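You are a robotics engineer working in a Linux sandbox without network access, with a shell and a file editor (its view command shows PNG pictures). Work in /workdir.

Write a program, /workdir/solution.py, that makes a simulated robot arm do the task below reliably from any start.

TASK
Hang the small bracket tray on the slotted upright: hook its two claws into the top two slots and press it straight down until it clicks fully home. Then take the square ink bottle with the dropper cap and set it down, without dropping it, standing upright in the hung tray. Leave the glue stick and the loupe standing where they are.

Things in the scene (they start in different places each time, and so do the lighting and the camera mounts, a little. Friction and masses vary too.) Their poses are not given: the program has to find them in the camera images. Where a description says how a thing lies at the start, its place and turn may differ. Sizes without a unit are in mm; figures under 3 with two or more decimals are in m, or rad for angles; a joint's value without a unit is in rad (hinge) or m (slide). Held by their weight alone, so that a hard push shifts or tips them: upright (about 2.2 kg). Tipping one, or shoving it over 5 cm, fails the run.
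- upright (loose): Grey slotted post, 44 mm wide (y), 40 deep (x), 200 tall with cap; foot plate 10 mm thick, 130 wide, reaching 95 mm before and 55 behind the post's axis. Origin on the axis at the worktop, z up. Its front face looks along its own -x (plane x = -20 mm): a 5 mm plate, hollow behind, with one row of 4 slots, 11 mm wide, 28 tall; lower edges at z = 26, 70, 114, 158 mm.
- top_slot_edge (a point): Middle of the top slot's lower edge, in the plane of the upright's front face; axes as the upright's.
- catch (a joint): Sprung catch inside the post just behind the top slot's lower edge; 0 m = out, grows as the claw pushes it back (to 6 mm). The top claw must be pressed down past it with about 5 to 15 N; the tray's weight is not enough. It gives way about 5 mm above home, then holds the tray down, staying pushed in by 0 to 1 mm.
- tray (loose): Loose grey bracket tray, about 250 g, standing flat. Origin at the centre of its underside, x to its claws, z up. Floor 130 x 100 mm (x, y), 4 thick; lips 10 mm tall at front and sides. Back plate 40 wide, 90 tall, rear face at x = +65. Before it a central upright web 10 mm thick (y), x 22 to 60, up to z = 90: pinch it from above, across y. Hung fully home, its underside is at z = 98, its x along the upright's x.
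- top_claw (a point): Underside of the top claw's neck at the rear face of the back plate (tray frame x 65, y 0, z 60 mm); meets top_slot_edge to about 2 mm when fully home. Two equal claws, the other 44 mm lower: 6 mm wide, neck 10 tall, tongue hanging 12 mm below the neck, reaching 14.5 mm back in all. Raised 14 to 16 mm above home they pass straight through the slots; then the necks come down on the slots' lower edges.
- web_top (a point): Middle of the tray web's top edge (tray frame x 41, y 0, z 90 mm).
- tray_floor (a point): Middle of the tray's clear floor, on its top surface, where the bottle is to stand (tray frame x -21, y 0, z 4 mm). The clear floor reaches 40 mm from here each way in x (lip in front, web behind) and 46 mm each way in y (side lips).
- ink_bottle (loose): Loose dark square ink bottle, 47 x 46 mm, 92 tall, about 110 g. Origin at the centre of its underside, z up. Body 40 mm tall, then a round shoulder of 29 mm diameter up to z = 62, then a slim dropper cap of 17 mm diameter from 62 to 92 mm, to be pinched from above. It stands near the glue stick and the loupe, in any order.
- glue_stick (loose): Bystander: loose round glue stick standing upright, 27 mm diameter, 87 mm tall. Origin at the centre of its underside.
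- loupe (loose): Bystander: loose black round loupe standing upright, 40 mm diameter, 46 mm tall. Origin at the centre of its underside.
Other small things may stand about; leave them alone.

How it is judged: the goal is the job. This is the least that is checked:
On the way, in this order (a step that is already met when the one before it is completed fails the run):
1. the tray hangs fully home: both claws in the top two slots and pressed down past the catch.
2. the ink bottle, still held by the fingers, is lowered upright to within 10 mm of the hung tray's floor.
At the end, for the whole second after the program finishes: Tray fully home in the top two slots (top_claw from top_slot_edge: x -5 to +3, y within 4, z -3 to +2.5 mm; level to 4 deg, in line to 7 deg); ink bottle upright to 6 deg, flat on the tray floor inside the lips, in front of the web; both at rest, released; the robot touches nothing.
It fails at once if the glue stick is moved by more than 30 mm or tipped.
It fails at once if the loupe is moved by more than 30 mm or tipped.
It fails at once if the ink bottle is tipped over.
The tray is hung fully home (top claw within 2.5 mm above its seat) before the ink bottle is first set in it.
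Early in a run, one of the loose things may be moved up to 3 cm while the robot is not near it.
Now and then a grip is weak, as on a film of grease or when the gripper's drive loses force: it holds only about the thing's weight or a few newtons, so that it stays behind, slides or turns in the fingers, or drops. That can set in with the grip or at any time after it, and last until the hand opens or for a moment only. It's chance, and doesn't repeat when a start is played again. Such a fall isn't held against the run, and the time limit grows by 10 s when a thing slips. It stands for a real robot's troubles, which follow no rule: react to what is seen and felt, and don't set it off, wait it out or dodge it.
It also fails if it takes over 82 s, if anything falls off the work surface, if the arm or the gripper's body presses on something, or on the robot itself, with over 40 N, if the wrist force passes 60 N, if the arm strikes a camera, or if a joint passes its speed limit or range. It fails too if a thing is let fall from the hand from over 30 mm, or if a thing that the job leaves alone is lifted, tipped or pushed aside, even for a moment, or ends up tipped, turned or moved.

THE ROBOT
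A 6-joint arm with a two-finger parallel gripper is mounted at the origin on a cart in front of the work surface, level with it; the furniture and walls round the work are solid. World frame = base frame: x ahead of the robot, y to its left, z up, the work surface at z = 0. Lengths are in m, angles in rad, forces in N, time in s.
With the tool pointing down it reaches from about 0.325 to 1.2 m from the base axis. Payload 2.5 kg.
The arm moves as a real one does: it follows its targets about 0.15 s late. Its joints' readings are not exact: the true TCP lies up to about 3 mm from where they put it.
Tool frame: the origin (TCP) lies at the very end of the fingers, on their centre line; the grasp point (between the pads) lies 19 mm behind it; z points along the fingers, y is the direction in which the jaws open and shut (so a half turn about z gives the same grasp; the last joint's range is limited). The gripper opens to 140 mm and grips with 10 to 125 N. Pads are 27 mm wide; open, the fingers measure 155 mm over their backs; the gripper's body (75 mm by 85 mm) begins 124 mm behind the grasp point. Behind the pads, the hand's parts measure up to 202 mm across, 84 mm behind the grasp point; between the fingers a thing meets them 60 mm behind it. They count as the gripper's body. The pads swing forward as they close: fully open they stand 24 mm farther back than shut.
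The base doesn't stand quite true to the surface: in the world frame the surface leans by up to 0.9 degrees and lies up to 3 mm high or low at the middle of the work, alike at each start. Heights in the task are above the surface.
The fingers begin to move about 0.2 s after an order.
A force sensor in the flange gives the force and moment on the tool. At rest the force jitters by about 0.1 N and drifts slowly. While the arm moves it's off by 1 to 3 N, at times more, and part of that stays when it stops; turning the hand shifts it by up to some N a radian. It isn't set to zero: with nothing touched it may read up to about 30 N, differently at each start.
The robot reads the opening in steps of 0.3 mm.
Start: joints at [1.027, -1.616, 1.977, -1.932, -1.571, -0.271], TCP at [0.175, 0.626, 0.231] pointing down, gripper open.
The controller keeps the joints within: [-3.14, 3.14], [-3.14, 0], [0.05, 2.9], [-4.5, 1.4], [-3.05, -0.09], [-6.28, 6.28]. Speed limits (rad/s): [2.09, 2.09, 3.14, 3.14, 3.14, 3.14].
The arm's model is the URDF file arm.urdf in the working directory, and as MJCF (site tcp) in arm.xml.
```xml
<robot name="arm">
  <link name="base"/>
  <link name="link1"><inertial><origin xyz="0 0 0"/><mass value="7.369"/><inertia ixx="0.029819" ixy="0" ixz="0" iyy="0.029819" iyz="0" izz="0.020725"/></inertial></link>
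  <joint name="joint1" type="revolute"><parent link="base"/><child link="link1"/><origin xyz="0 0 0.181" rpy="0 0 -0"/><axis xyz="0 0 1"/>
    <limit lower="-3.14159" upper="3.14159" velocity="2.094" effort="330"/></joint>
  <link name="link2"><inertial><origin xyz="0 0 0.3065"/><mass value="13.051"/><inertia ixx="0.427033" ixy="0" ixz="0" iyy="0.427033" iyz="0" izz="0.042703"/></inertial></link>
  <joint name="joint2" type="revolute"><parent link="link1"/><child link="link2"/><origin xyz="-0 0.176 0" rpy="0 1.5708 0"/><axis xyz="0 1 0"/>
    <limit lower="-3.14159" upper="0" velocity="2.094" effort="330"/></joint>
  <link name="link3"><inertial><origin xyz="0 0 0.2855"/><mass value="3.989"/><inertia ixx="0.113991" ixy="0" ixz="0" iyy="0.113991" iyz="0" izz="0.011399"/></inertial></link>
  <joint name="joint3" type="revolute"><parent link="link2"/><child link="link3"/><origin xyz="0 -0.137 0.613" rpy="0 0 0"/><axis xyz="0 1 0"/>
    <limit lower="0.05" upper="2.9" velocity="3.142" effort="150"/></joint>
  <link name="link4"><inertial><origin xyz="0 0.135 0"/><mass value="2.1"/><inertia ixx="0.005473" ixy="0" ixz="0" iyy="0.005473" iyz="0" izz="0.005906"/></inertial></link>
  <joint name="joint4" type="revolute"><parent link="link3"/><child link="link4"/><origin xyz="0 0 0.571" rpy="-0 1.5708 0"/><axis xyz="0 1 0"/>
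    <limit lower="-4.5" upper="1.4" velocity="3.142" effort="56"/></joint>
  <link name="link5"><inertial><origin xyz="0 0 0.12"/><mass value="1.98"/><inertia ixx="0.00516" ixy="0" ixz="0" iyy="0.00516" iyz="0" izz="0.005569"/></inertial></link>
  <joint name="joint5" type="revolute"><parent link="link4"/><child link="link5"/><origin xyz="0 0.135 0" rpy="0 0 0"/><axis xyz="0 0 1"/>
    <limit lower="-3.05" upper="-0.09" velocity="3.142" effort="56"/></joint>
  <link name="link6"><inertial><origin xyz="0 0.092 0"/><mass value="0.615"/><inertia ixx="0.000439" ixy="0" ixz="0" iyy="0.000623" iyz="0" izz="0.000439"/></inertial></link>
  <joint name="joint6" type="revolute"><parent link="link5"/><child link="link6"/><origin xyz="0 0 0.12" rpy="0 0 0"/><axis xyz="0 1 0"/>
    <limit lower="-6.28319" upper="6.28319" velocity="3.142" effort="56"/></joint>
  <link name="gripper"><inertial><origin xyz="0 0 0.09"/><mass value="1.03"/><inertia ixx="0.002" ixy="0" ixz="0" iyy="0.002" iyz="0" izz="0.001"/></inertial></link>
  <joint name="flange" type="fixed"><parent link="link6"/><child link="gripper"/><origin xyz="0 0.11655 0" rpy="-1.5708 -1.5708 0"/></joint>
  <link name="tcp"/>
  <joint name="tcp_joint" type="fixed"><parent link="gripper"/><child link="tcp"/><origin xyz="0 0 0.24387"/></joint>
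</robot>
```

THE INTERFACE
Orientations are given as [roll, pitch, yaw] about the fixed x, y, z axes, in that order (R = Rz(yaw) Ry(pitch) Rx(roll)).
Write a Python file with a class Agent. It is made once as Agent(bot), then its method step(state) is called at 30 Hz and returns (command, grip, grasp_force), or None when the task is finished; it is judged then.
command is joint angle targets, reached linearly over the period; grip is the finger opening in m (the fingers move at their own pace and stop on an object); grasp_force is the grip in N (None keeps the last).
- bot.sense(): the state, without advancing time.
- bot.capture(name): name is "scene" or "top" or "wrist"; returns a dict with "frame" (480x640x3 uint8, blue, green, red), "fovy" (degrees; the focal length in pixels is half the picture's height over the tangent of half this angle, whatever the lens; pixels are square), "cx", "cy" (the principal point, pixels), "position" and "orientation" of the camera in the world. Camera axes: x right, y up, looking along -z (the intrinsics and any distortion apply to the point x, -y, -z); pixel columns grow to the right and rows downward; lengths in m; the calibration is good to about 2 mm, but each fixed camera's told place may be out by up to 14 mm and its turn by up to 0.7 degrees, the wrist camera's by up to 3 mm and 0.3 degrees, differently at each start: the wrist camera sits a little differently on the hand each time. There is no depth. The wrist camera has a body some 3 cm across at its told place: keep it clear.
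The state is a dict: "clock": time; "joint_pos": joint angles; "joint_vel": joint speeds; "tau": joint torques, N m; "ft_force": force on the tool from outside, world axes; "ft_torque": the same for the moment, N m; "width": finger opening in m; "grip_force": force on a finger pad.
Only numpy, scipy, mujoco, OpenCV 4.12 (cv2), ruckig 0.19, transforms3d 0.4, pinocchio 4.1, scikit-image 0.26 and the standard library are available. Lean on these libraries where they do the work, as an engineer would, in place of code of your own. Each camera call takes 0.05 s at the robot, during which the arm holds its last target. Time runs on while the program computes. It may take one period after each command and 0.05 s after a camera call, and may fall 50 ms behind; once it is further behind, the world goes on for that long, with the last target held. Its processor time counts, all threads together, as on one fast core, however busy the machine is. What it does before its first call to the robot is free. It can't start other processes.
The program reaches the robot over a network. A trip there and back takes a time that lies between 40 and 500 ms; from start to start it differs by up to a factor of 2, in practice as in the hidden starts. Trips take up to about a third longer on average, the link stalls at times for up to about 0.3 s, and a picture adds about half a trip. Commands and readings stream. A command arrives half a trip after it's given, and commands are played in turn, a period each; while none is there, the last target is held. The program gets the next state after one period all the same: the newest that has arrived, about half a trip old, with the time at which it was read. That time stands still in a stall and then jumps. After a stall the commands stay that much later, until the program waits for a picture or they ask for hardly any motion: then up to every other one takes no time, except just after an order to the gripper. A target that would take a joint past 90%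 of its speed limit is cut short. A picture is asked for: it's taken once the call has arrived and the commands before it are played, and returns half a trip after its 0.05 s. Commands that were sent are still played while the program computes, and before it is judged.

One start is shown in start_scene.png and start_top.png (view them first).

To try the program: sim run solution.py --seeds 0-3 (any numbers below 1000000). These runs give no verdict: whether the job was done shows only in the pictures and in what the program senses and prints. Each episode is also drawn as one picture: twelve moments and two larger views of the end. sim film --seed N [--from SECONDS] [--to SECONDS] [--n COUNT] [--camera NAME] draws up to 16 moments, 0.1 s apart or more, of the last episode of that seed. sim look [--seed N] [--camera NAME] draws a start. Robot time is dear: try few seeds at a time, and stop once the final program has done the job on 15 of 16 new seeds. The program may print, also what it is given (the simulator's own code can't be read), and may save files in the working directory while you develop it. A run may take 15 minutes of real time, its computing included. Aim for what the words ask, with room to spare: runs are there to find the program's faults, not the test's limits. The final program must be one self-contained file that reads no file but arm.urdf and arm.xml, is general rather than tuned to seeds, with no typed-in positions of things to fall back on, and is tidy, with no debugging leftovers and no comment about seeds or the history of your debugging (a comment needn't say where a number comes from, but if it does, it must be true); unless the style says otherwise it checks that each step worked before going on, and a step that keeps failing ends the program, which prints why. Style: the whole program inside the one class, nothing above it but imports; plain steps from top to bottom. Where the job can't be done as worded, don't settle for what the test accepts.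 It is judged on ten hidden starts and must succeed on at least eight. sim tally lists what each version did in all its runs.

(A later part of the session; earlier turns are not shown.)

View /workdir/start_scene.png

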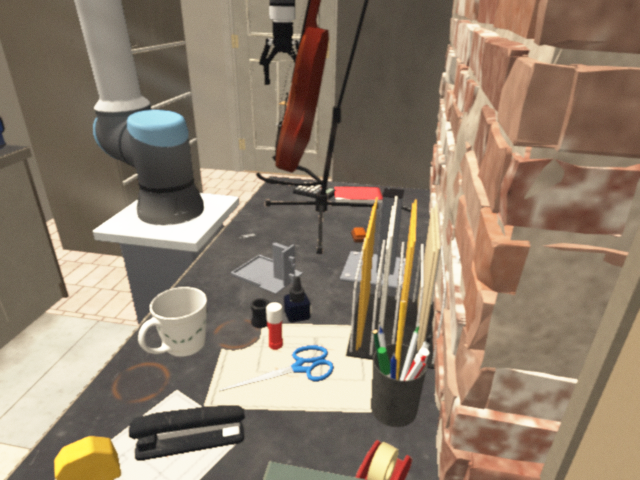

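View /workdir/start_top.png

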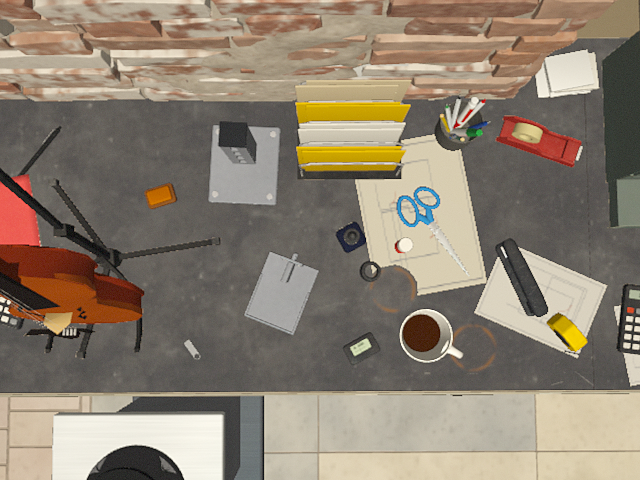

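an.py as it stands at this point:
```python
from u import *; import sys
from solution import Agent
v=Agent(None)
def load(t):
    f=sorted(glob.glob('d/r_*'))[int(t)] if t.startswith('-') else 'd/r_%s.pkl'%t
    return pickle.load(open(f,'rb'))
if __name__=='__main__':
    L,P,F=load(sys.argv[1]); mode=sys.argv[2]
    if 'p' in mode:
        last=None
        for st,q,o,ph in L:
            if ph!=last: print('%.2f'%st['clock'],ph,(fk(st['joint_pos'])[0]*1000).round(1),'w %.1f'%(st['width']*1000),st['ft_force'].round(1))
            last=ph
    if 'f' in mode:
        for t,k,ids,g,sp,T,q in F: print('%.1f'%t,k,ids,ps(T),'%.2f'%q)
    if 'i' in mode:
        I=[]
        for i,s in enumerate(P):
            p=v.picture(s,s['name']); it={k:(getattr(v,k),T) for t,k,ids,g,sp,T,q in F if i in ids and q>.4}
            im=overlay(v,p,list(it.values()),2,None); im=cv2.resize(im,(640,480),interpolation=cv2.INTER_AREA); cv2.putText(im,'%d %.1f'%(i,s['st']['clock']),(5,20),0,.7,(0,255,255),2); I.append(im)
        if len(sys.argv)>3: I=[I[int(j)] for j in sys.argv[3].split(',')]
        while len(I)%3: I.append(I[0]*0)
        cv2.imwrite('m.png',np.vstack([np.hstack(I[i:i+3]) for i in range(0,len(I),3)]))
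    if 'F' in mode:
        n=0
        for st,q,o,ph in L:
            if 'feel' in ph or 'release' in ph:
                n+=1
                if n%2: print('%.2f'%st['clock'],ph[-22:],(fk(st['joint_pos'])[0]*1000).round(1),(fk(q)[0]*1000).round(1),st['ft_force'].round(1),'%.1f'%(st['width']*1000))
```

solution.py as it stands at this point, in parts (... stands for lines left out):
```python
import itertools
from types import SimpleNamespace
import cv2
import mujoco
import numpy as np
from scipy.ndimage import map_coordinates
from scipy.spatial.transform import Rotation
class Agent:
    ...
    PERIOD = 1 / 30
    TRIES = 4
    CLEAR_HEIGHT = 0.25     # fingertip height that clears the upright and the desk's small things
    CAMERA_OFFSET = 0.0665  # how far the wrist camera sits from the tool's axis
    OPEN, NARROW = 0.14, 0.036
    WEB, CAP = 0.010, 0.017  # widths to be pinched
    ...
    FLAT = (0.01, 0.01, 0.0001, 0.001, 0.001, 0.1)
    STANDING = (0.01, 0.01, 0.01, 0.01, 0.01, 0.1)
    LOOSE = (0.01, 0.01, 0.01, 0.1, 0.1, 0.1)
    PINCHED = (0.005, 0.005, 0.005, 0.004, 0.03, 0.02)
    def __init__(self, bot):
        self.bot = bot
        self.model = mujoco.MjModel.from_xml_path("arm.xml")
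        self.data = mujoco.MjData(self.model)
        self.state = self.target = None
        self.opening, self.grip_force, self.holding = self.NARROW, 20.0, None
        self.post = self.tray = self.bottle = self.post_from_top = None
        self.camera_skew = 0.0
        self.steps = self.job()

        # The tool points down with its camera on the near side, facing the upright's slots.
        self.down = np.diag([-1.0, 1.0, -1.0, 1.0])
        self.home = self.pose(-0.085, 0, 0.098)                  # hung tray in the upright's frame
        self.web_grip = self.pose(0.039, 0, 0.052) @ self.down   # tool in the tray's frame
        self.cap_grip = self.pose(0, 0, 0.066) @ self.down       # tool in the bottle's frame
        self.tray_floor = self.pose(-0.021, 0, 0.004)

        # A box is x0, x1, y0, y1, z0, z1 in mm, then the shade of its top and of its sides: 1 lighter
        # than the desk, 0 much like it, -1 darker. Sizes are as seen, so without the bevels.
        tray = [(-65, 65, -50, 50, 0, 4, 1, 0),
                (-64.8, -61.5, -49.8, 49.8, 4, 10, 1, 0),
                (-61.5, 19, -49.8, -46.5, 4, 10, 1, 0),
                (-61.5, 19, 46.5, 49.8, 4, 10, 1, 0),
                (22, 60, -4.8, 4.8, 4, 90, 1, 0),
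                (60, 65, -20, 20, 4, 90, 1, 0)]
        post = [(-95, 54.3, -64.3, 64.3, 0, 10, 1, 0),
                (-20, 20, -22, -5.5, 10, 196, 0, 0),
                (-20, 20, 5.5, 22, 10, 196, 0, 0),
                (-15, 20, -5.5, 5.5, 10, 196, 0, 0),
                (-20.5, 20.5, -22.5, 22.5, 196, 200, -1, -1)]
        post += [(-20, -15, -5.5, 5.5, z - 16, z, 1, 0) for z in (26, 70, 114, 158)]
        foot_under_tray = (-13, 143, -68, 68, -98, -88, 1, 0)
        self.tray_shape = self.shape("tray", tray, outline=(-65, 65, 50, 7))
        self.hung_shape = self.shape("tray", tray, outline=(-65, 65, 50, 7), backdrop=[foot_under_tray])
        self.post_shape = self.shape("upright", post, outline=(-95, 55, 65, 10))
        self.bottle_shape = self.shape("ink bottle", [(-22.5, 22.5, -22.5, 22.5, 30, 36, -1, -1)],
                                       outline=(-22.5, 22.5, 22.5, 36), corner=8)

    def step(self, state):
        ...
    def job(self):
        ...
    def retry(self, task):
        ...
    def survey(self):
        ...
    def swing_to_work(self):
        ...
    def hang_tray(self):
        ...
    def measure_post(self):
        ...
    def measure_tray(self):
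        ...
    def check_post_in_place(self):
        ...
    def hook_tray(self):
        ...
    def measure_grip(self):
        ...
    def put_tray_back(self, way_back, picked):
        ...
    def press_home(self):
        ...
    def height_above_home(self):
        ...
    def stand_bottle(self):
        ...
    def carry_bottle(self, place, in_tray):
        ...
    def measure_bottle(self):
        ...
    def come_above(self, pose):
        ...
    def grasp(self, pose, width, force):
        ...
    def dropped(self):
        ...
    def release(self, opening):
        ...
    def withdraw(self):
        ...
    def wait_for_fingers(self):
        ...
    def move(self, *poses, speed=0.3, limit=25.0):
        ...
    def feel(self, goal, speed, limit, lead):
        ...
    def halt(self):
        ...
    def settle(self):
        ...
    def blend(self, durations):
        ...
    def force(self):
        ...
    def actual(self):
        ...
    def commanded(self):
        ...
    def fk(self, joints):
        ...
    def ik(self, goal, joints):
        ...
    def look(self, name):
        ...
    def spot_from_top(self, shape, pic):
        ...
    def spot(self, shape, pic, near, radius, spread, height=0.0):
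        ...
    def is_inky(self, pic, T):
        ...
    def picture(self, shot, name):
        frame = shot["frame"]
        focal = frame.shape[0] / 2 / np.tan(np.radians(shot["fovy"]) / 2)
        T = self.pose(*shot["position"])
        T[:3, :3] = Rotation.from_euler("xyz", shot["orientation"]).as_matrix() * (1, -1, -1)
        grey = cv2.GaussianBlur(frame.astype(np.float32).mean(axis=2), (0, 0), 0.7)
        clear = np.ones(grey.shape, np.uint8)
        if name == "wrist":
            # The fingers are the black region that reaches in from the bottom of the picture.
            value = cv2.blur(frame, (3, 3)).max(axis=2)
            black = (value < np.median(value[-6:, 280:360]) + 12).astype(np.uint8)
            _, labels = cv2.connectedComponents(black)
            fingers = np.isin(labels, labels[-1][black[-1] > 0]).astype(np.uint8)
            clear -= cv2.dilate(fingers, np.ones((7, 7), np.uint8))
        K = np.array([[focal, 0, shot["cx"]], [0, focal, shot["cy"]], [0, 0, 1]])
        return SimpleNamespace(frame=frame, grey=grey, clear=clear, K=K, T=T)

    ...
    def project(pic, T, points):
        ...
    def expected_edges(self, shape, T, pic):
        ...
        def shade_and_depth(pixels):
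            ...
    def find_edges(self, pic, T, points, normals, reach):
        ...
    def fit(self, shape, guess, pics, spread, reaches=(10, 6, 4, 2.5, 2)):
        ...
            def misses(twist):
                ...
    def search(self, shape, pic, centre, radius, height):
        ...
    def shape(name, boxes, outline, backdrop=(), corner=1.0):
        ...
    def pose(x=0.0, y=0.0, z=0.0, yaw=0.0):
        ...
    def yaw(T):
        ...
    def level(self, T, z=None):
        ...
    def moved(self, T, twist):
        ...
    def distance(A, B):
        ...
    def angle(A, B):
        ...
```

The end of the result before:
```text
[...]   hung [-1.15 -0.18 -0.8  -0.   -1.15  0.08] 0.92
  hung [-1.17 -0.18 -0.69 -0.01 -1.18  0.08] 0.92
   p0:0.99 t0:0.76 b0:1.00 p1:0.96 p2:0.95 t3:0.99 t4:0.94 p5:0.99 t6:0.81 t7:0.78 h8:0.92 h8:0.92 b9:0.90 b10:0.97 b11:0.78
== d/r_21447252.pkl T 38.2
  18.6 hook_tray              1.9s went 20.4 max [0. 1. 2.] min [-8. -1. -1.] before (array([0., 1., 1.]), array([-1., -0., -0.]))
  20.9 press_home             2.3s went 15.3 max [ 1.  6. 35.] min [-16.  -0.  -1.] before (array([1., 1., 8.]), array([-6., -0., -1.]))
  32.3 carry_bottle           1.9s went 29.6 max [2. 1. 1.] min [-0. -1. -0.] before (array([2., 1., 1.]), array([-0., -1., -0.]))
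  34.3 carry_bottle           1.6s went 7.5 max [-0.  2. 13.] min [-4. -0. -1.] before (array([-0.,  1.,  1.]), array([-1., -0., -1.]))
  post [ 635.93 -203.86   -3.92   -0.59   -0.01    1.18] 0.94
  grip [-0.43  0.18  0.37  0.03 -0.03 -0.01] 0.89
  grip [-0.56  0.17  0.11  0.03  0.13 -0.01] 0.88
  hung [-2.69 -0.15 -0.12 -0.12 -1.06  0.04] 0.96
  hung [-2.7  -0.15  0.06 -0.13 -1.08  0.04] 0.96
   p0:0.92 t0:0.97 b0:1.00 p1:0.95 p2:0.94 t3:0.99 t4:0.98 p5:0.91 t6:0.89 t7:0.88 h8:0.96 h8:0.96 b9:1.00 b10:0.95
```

```bash
cd /workdir; cat > zo.py <<'E'
from an import *
I=[]
for a in sys.argv[1:]:
    t,i=a.split(':'); i=int(i); L,P,F=load(t); p=v.picture(P[i],P[i]['name'])
    fs=sorted([f for f in F if i in f[2]],key=lambda f:f[-1])
    I.append(overlay(v,p,[(getattr(v,fs[-1][1]),fs[-1][5])] if fs else [],2,300))
while len(I)%3: I.append(I[0]*0)
cv2.imwrite('m.png',np.vstack([np.hstack(I[i:i+3]) for i in range(0,len(I),3)]))
E
python3 zo.py 21447211:7 21447211:8 21447211:10 21447229:7 21447229:11 21447229:9 21447227:0 21447227:5 21447227:13; python3 an.py 21447227 f | head -12
```

View /workdir/m.png

```text
0.2 post_shape [0] [ 661.55 -181.72   -0.      0.     -0.    -12.21] 0.97
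0.2 tray_shape [0] [ 403.54 -296.75    0.     -0.      0.    -21.3 ] 0.76
0.2 bottle_shape [0] [ 537.15 -360.55    0.     -0.      0.    -48.93] 1.00
6.3 post_shape [1] [ 663.05 -155.88   -5.57   -0.12    0.    -11.57] 0.94
7.6 post_shape [1, 2] [ 663.15 -155.95   -5.71   -0.11   -0.06  -11.62] 0.94
9.7 tray_shape [3] [ 397.34 -300.77   -4.44   -0.12   -0.19  -20.48] 1.00
12.0 tray_shape [3, 4] [ 397.06 -300.75   -4.71   -0.11   -0.09  -20.47] 0.98
12.2 post_shape [5] [ 671.07 -154.42   -0.      0.     -0.    -12.18] 0.97
15.0 post_shape [6] [ 663.22 -155.78   -5.76   -0.12    0.04  -11.58] 0.95
16.3 post_shape [6, 7] [ 663.2  -155.9    -5.74   -0.11   -0.05  -11.62] 0.95
18.5 tray_shape [8] [ 397.21 -300.73   -4.97   -0.18    0.05  -20.53] 0.99
20.8 tray_shape [8, 9] [ 396.94 -300.75   -4.74   -0.12   -0.03  -20.46] 0.98
```

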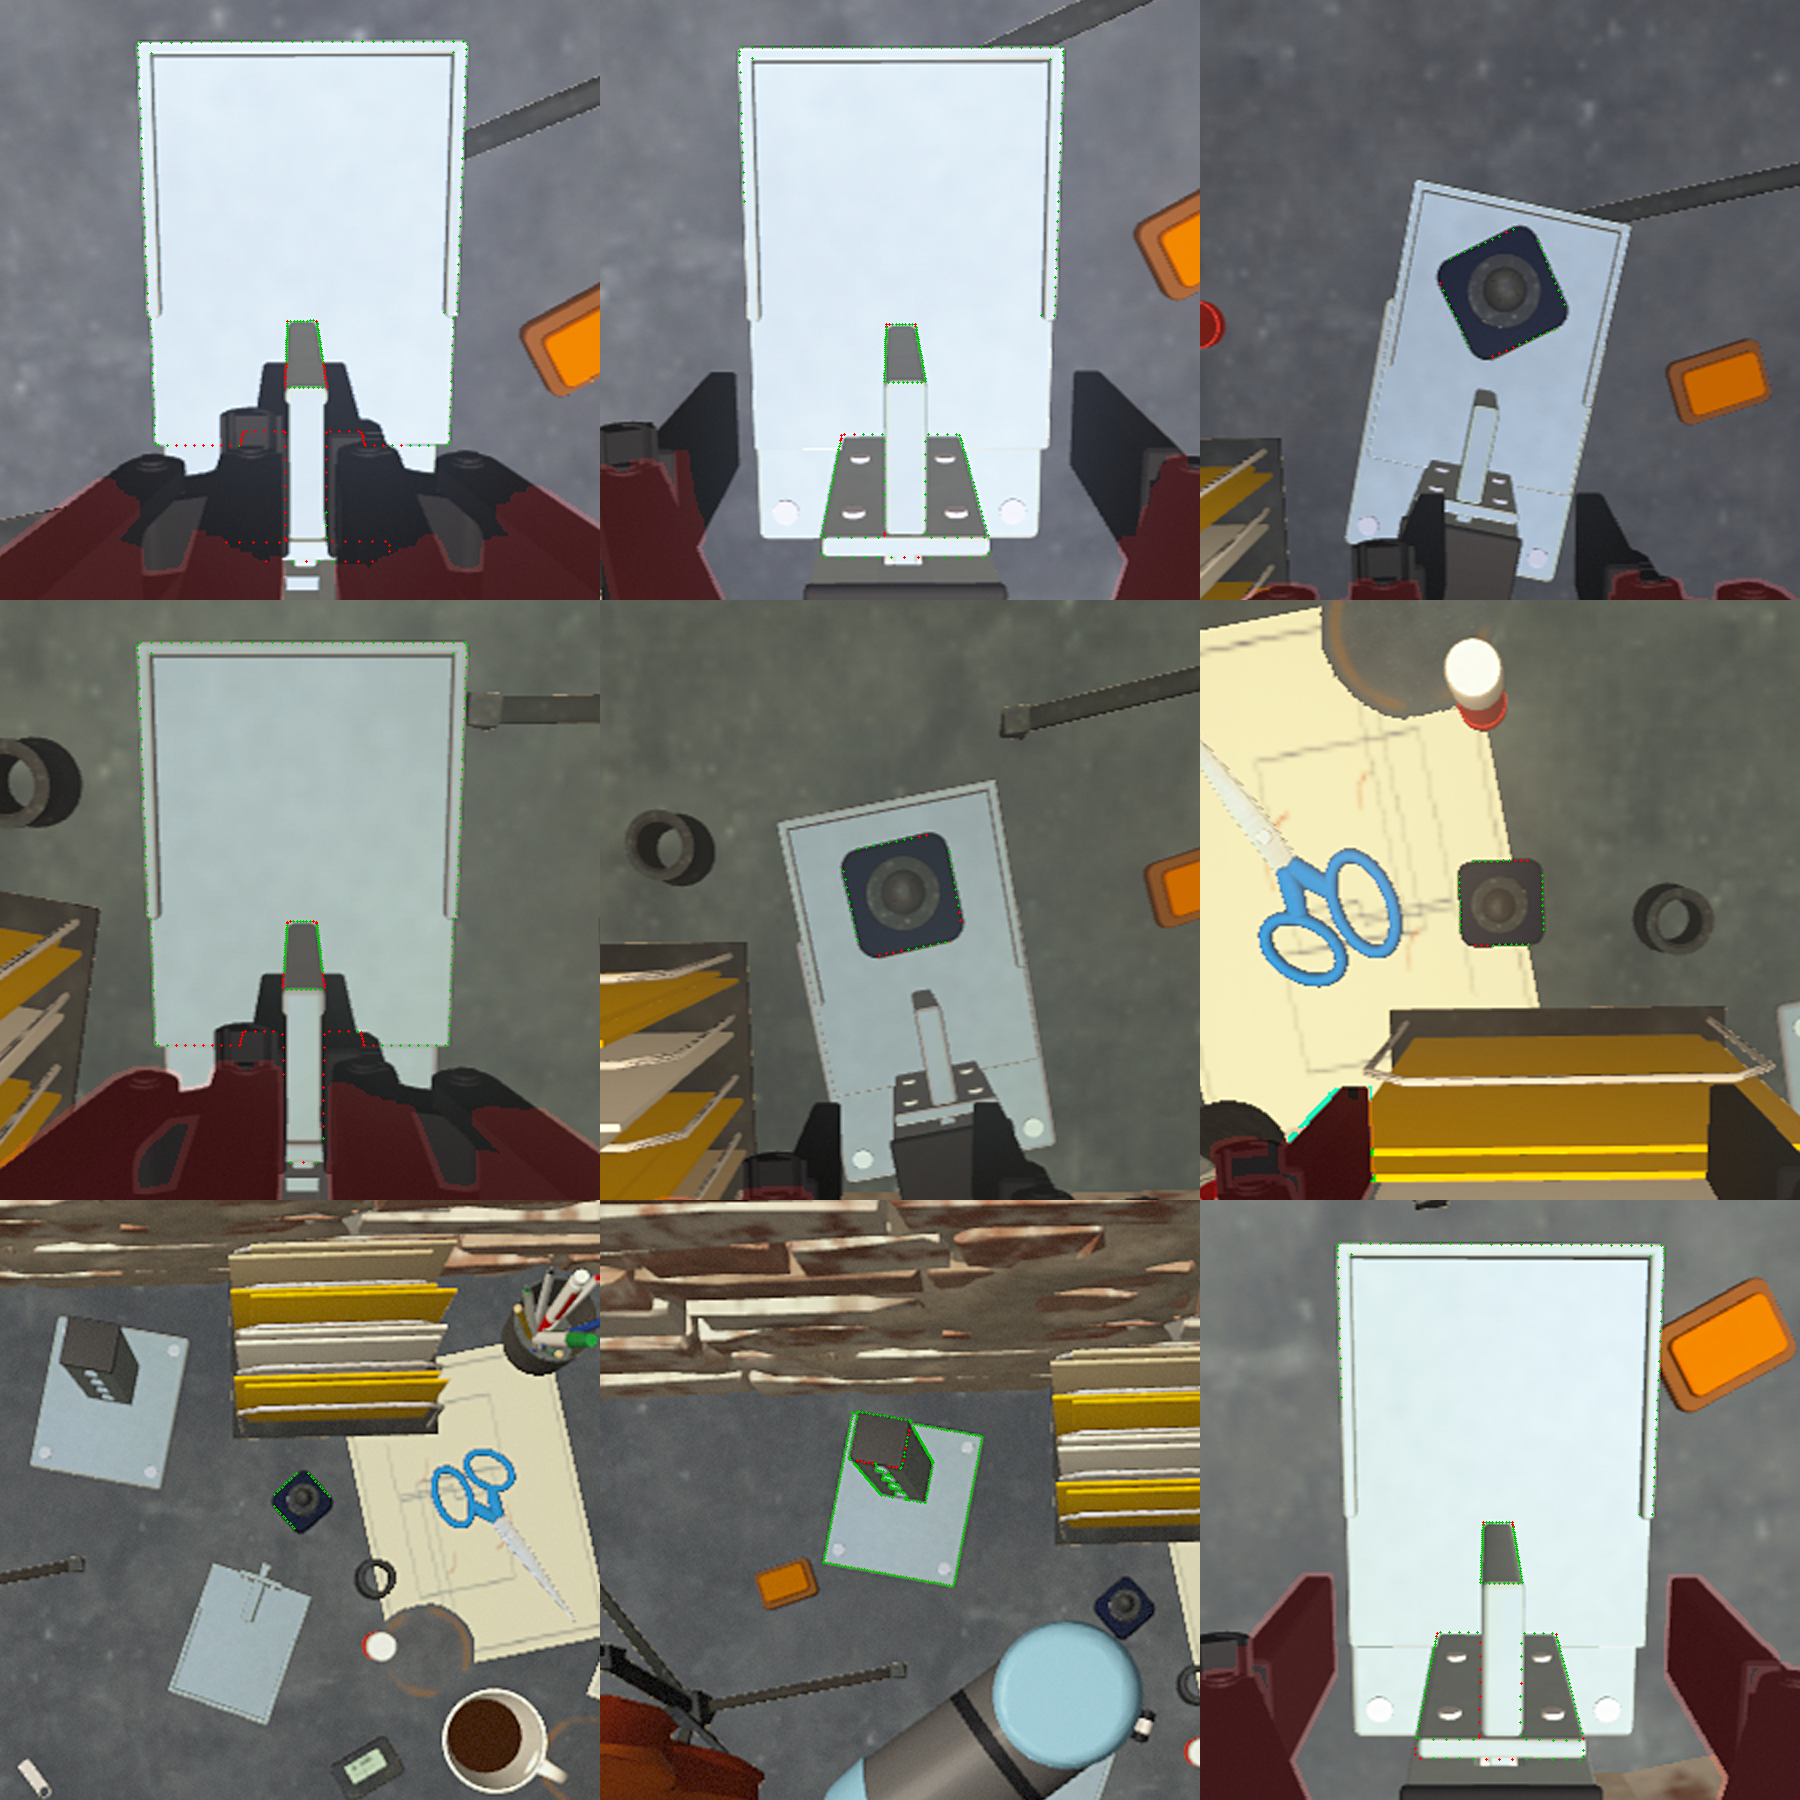

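```bash
cd /workdir; python3 - <<'E'
s=open('solution.py').read()
a=s.index("            # The fingers are the black"); b=s.index("        K = np.array")
s=s[:a]+'''            # Mask the hand, which fills the bottom of the picture; the fingers part by about a pixel per mm.
            inner = max(self.state["width"] * 1000 - 10, 0)
            finger = np.array([(inner, 244), (inner + 32, 244), (inner + 400, 470), (400, 480),
                               (0, 480), (0, 418), (min(inner, 65), 418), (inner, 370)])
            for side in (-1, 1):
                cv2.fillPoly(clear, [(finger * (side, 1) + (shot["cx"] + 5, 0)).astype(np.int32)], 0)
'''+s[b:]
s=s.replace("[(-22.5, 22.5, -22.5, 22.5, 30, 36, -1, -1)]","[(-22.2, 22.2, -22.2, 22.2, 30, 36, -1, -1)]").replace("(-22.5, 22.5, 22.5, 36), corner=8","(-22.2, 22.2, 22.2, 36), corner=9")
open('solution.py','w').write(s)
s=open('an.py').read().replace("p=v.picture(s,s['name'])","p=pic(s)").replace("def load","def pic(s):\n    v.state=s['st']; return v.picture(s,s['name'])\ndef load");open('an.py','w').write(s)
s=open('zo.py').read().replace("v.picture(P[i],P[i]['name'])","pic(P[i])");open('zo.py','w').write(s)
E
cat > re_.py <<'E'
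from an import *
def inky(pic,T):
    ring = np.array([(np.cos(a), np.sin(a), 0) for a in np.arange(16) * np.pi / 8])
    body, cap = (np.median(cv2.remap(pic.frame, v.project(pic, T, points)[None].astype(np.float32),None, cv2.INTER_LINEAR)[0], axis=0) for points in (0.019 * ring + (0, 0, 0.04), 0.009 * ring + (0, 0, 0.062)))
    return (body[0] - body[2]) - (cap[0] - cap[2]),(body[0] - body[1]) - (cap[0] - cap[1])
for t in range(-int(sys.argv[1]),0):
    L,P,F=load(str(t)); print(t)
    for tt,k,ids,g,sp,T,q in F:
        ps_=[pic(P[i]) for i in ids]
        if q<.45: continue
        T2,q2=v.fit(getattr(v,k),g,ps_,sp)
        if k[0]=='b':
            print('  b',ids,' | '.join('%.1f %.2f %s'%(s,(r:=v.fit(v.bottle_shape,G,ps_,sp,(6,4,2.5,2)))[1],inky(ps_[0],r[0])) for s,G in v.search(v.bottle_shape,ps_[0],T[:2,3],.25,T[2,3])).replace('np.float64',''))
        elif k[0]=='h' or np.allclose(sp,v.PINCHED): print('  ',k,ids,'%.2f %.2f'%(q,q2),ps(np.linalg.inv(T)@T2))
E
python3 re_.py 5;python3 an.py -4 i 1,3,4,7,8,9
```

View /workdir/m.png

```text
-5
  b [0] 4.0 0.52 ((28.5), (21.5)) | 3.1 0.59 ((-18.5), (-18.0)) | 2.9 0.69 ((36.5), (15.5)) | 2.9 0.50 ((4.0), (3.5))
   tray_shape [7] 0.94 0.97 [ 0.01 -0.01  0.15 -0.01  0.28  0.02]
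   tray_shape [8] 0.94 0.97 [ 0.11 -0.02  0.52 -0.02  0.1   0.  ]
   hung_shape [9] 0.94 0.94 [-0. -0.  0. -0.  0. -0.]
  b [10] 4.0 0.67 ((27.0), (21.0)) | 3.0 0.47 ((-7.0), (-4.0)) | 2.7 0.64 ((5.0), (0.0)) | 2.7 0.00 ((0.0), (-0.5))
  b [11] 4.0 0.64 ((26.5), (20.0)) | 2.9 0.00 ((0.0), (0.0)) | 2.8 0.00 ((0.5), (1.0)) | 2.8 0.00 ((0.0), (0.0))
-4
  b [0] 4.0 1.00 ((25.0), (21.0)) | 3.0 0.67 ((53.5), (38.5)) | 2.8 0.61 ((-8.0), (-3.0)) | 2.5 0.36 ((2.5), (1.0))
   tray_shape [6] 0.73 0.99 [ 0.15 -0.    0.59 -0.02  0.32  0.01]
   tray_shape [7] 0.70 0.99 [ 0.12 -0.    0.48 -0.02  0.39  0.  ]
   hung_shape [8] 0.94 0.94 [ 0. -0.  0. -0.  0. -0.]
   hung_shape [8] 0.83 0.83 [ 0. -0. -0.  0.  0. -0.]
  b [9] 4.0 0.89 ((14.5), (12.5)) | 3.1 0.00 ((0.0), (0.0)) | 2.6 0.00 ((-1.5), (-1.0)) | 2.6 0.33 ((7.5), (6.5))
  b [10] 4.0 0.44 ((16.5), (14.0)) | 3.0 0.19 ((1.5), (0.5)) | 2.7 0.00 ((-0.5), (-0.5)) | 2.6 0.00 ((0.5), (0.5))
-3
  b [0] 4.0 1.00 ((27.0), (23.0)) | 3.1 0.67 ((27.0), (21.0)) | 2.6 0.56 ((-9.5), (-9.0)) | 2.4 0.30 ((-1.0), (-2.0))
   tray_shape [11] 0.95 0.98 [ 0.04  0.01  0.17 -0.03  0.19 -0.01]
   tray_shape [12] 0.94 0.98 [ 0.13 -0.    0.49 -0.04  0.15 -0.  ]
   hung_shape [13] 0.91 0.91 [ 0.  0.  0. -0.  0. -0.]
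   hung_shape [13] 0.91 0.91 [ 0. -0.  0. -0. -0. -0.]
  b [14] 4.0 0.61 ((25.5), (21.0)) | 3.0 0.33 ((-6.0), (-3.0)) | 2.8 0.00 ((-0.5), (0.5)) | 2.6 0.00 ((-1.0), (-1.0))
  b [15] 4.0 0.64 ((28.0), (23.5)) | 2.8 0.00 ((-0.5), (-1.5)) | 2.8 0.00 ((0.5), (0.0)) | 2.8 0.00 ((-0.5), (-0.5))
-2
  b [0] 4.0 0.94 ((27.5), (24.5)) | 3.0 0.72 ((22.0), (21.5)) | 2.7 0.53 ((-4.0), (-3.5)) | 2.5 0.64 ((9.0), (25.0))
   tray_shape [6] 0.81 0.97 [ 0.03  0.01  0.23 -0.02  0.25  0.03]
   tray_shape [7] 0.78 0.97 [ 0.09 -0.    0.48 -0.01  0.14  0.04]
   hung_shape [8] 0.92 0.92 [0. 0. 0. 0. 0. 0.]
   hung_shape [8] 0.92 0.92 [-0. -0.  0.  0.  0.  0.]
  b [9] 4.0 0.67 ((10.0), (11.0)) | 2.9 0.00 ((-1.0), (-0.5)) | 2.8 0.47 ((25.5), (25.5)) | 2.7 0.33 ((-3.0), (-2.5))
  b [10] 4.0 0.58 ((10.5), (10.5)) | 2.8 0.00 ((-0.5), (0.0)) | 2.7 0.33 ((11.5), (6.0)) | 2.6 0.33 ((-4.0), (-3.0))
  b [11] 4.0 0.64 ((15.5), (13.5)) | 3.3 0.50 ((3.0), (-10.0)) | 2.9 0.62 ((134.0), (42.0)) | 2.9 0.38 ((0.0), (0.5))
-1
  b [0] 4.0 1.00 ((28.5), (21.5)) | 3.0 0.69 ((29.5), (25.5)) | 2.6 0.89 ((-2.5), (10.5)) | 2.4 0.72 ((48.5), (45.0))
   tray_shape [6] 0.89 0.97 [ 0.01 -0.    0.09 -0.01  0.39 -0.01]
   tray_shape [7] 0.88 0.97 [ 0.11 -0.    0.49 -0.01  0.14 -0.01]
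   hung_shape [8] 0.96 0.96 [ 0.  0.  0. -0.  0.  0.]
   hung_shape [8] 0.96 0.96 [ 0.  0.  0. -0.  0.  0.]
  b [9] 4.0 0.64 ((27.0), (22.0)) | 2.7 0.00 ((0.5), (0.5)) | 2.7 0.36 ((2.0), (1.5)) | 2.6 0.58 ((156.5), (49.0))
  b [10] 4.0 0.50 ((27.5), (22.5)) | 3.2 0.39 ((-13.5), (-12.5)) | 3.1 0.36 ((-2.0), (0.0)) | 2.8 0.00 ((1.0), (-0.5))
```

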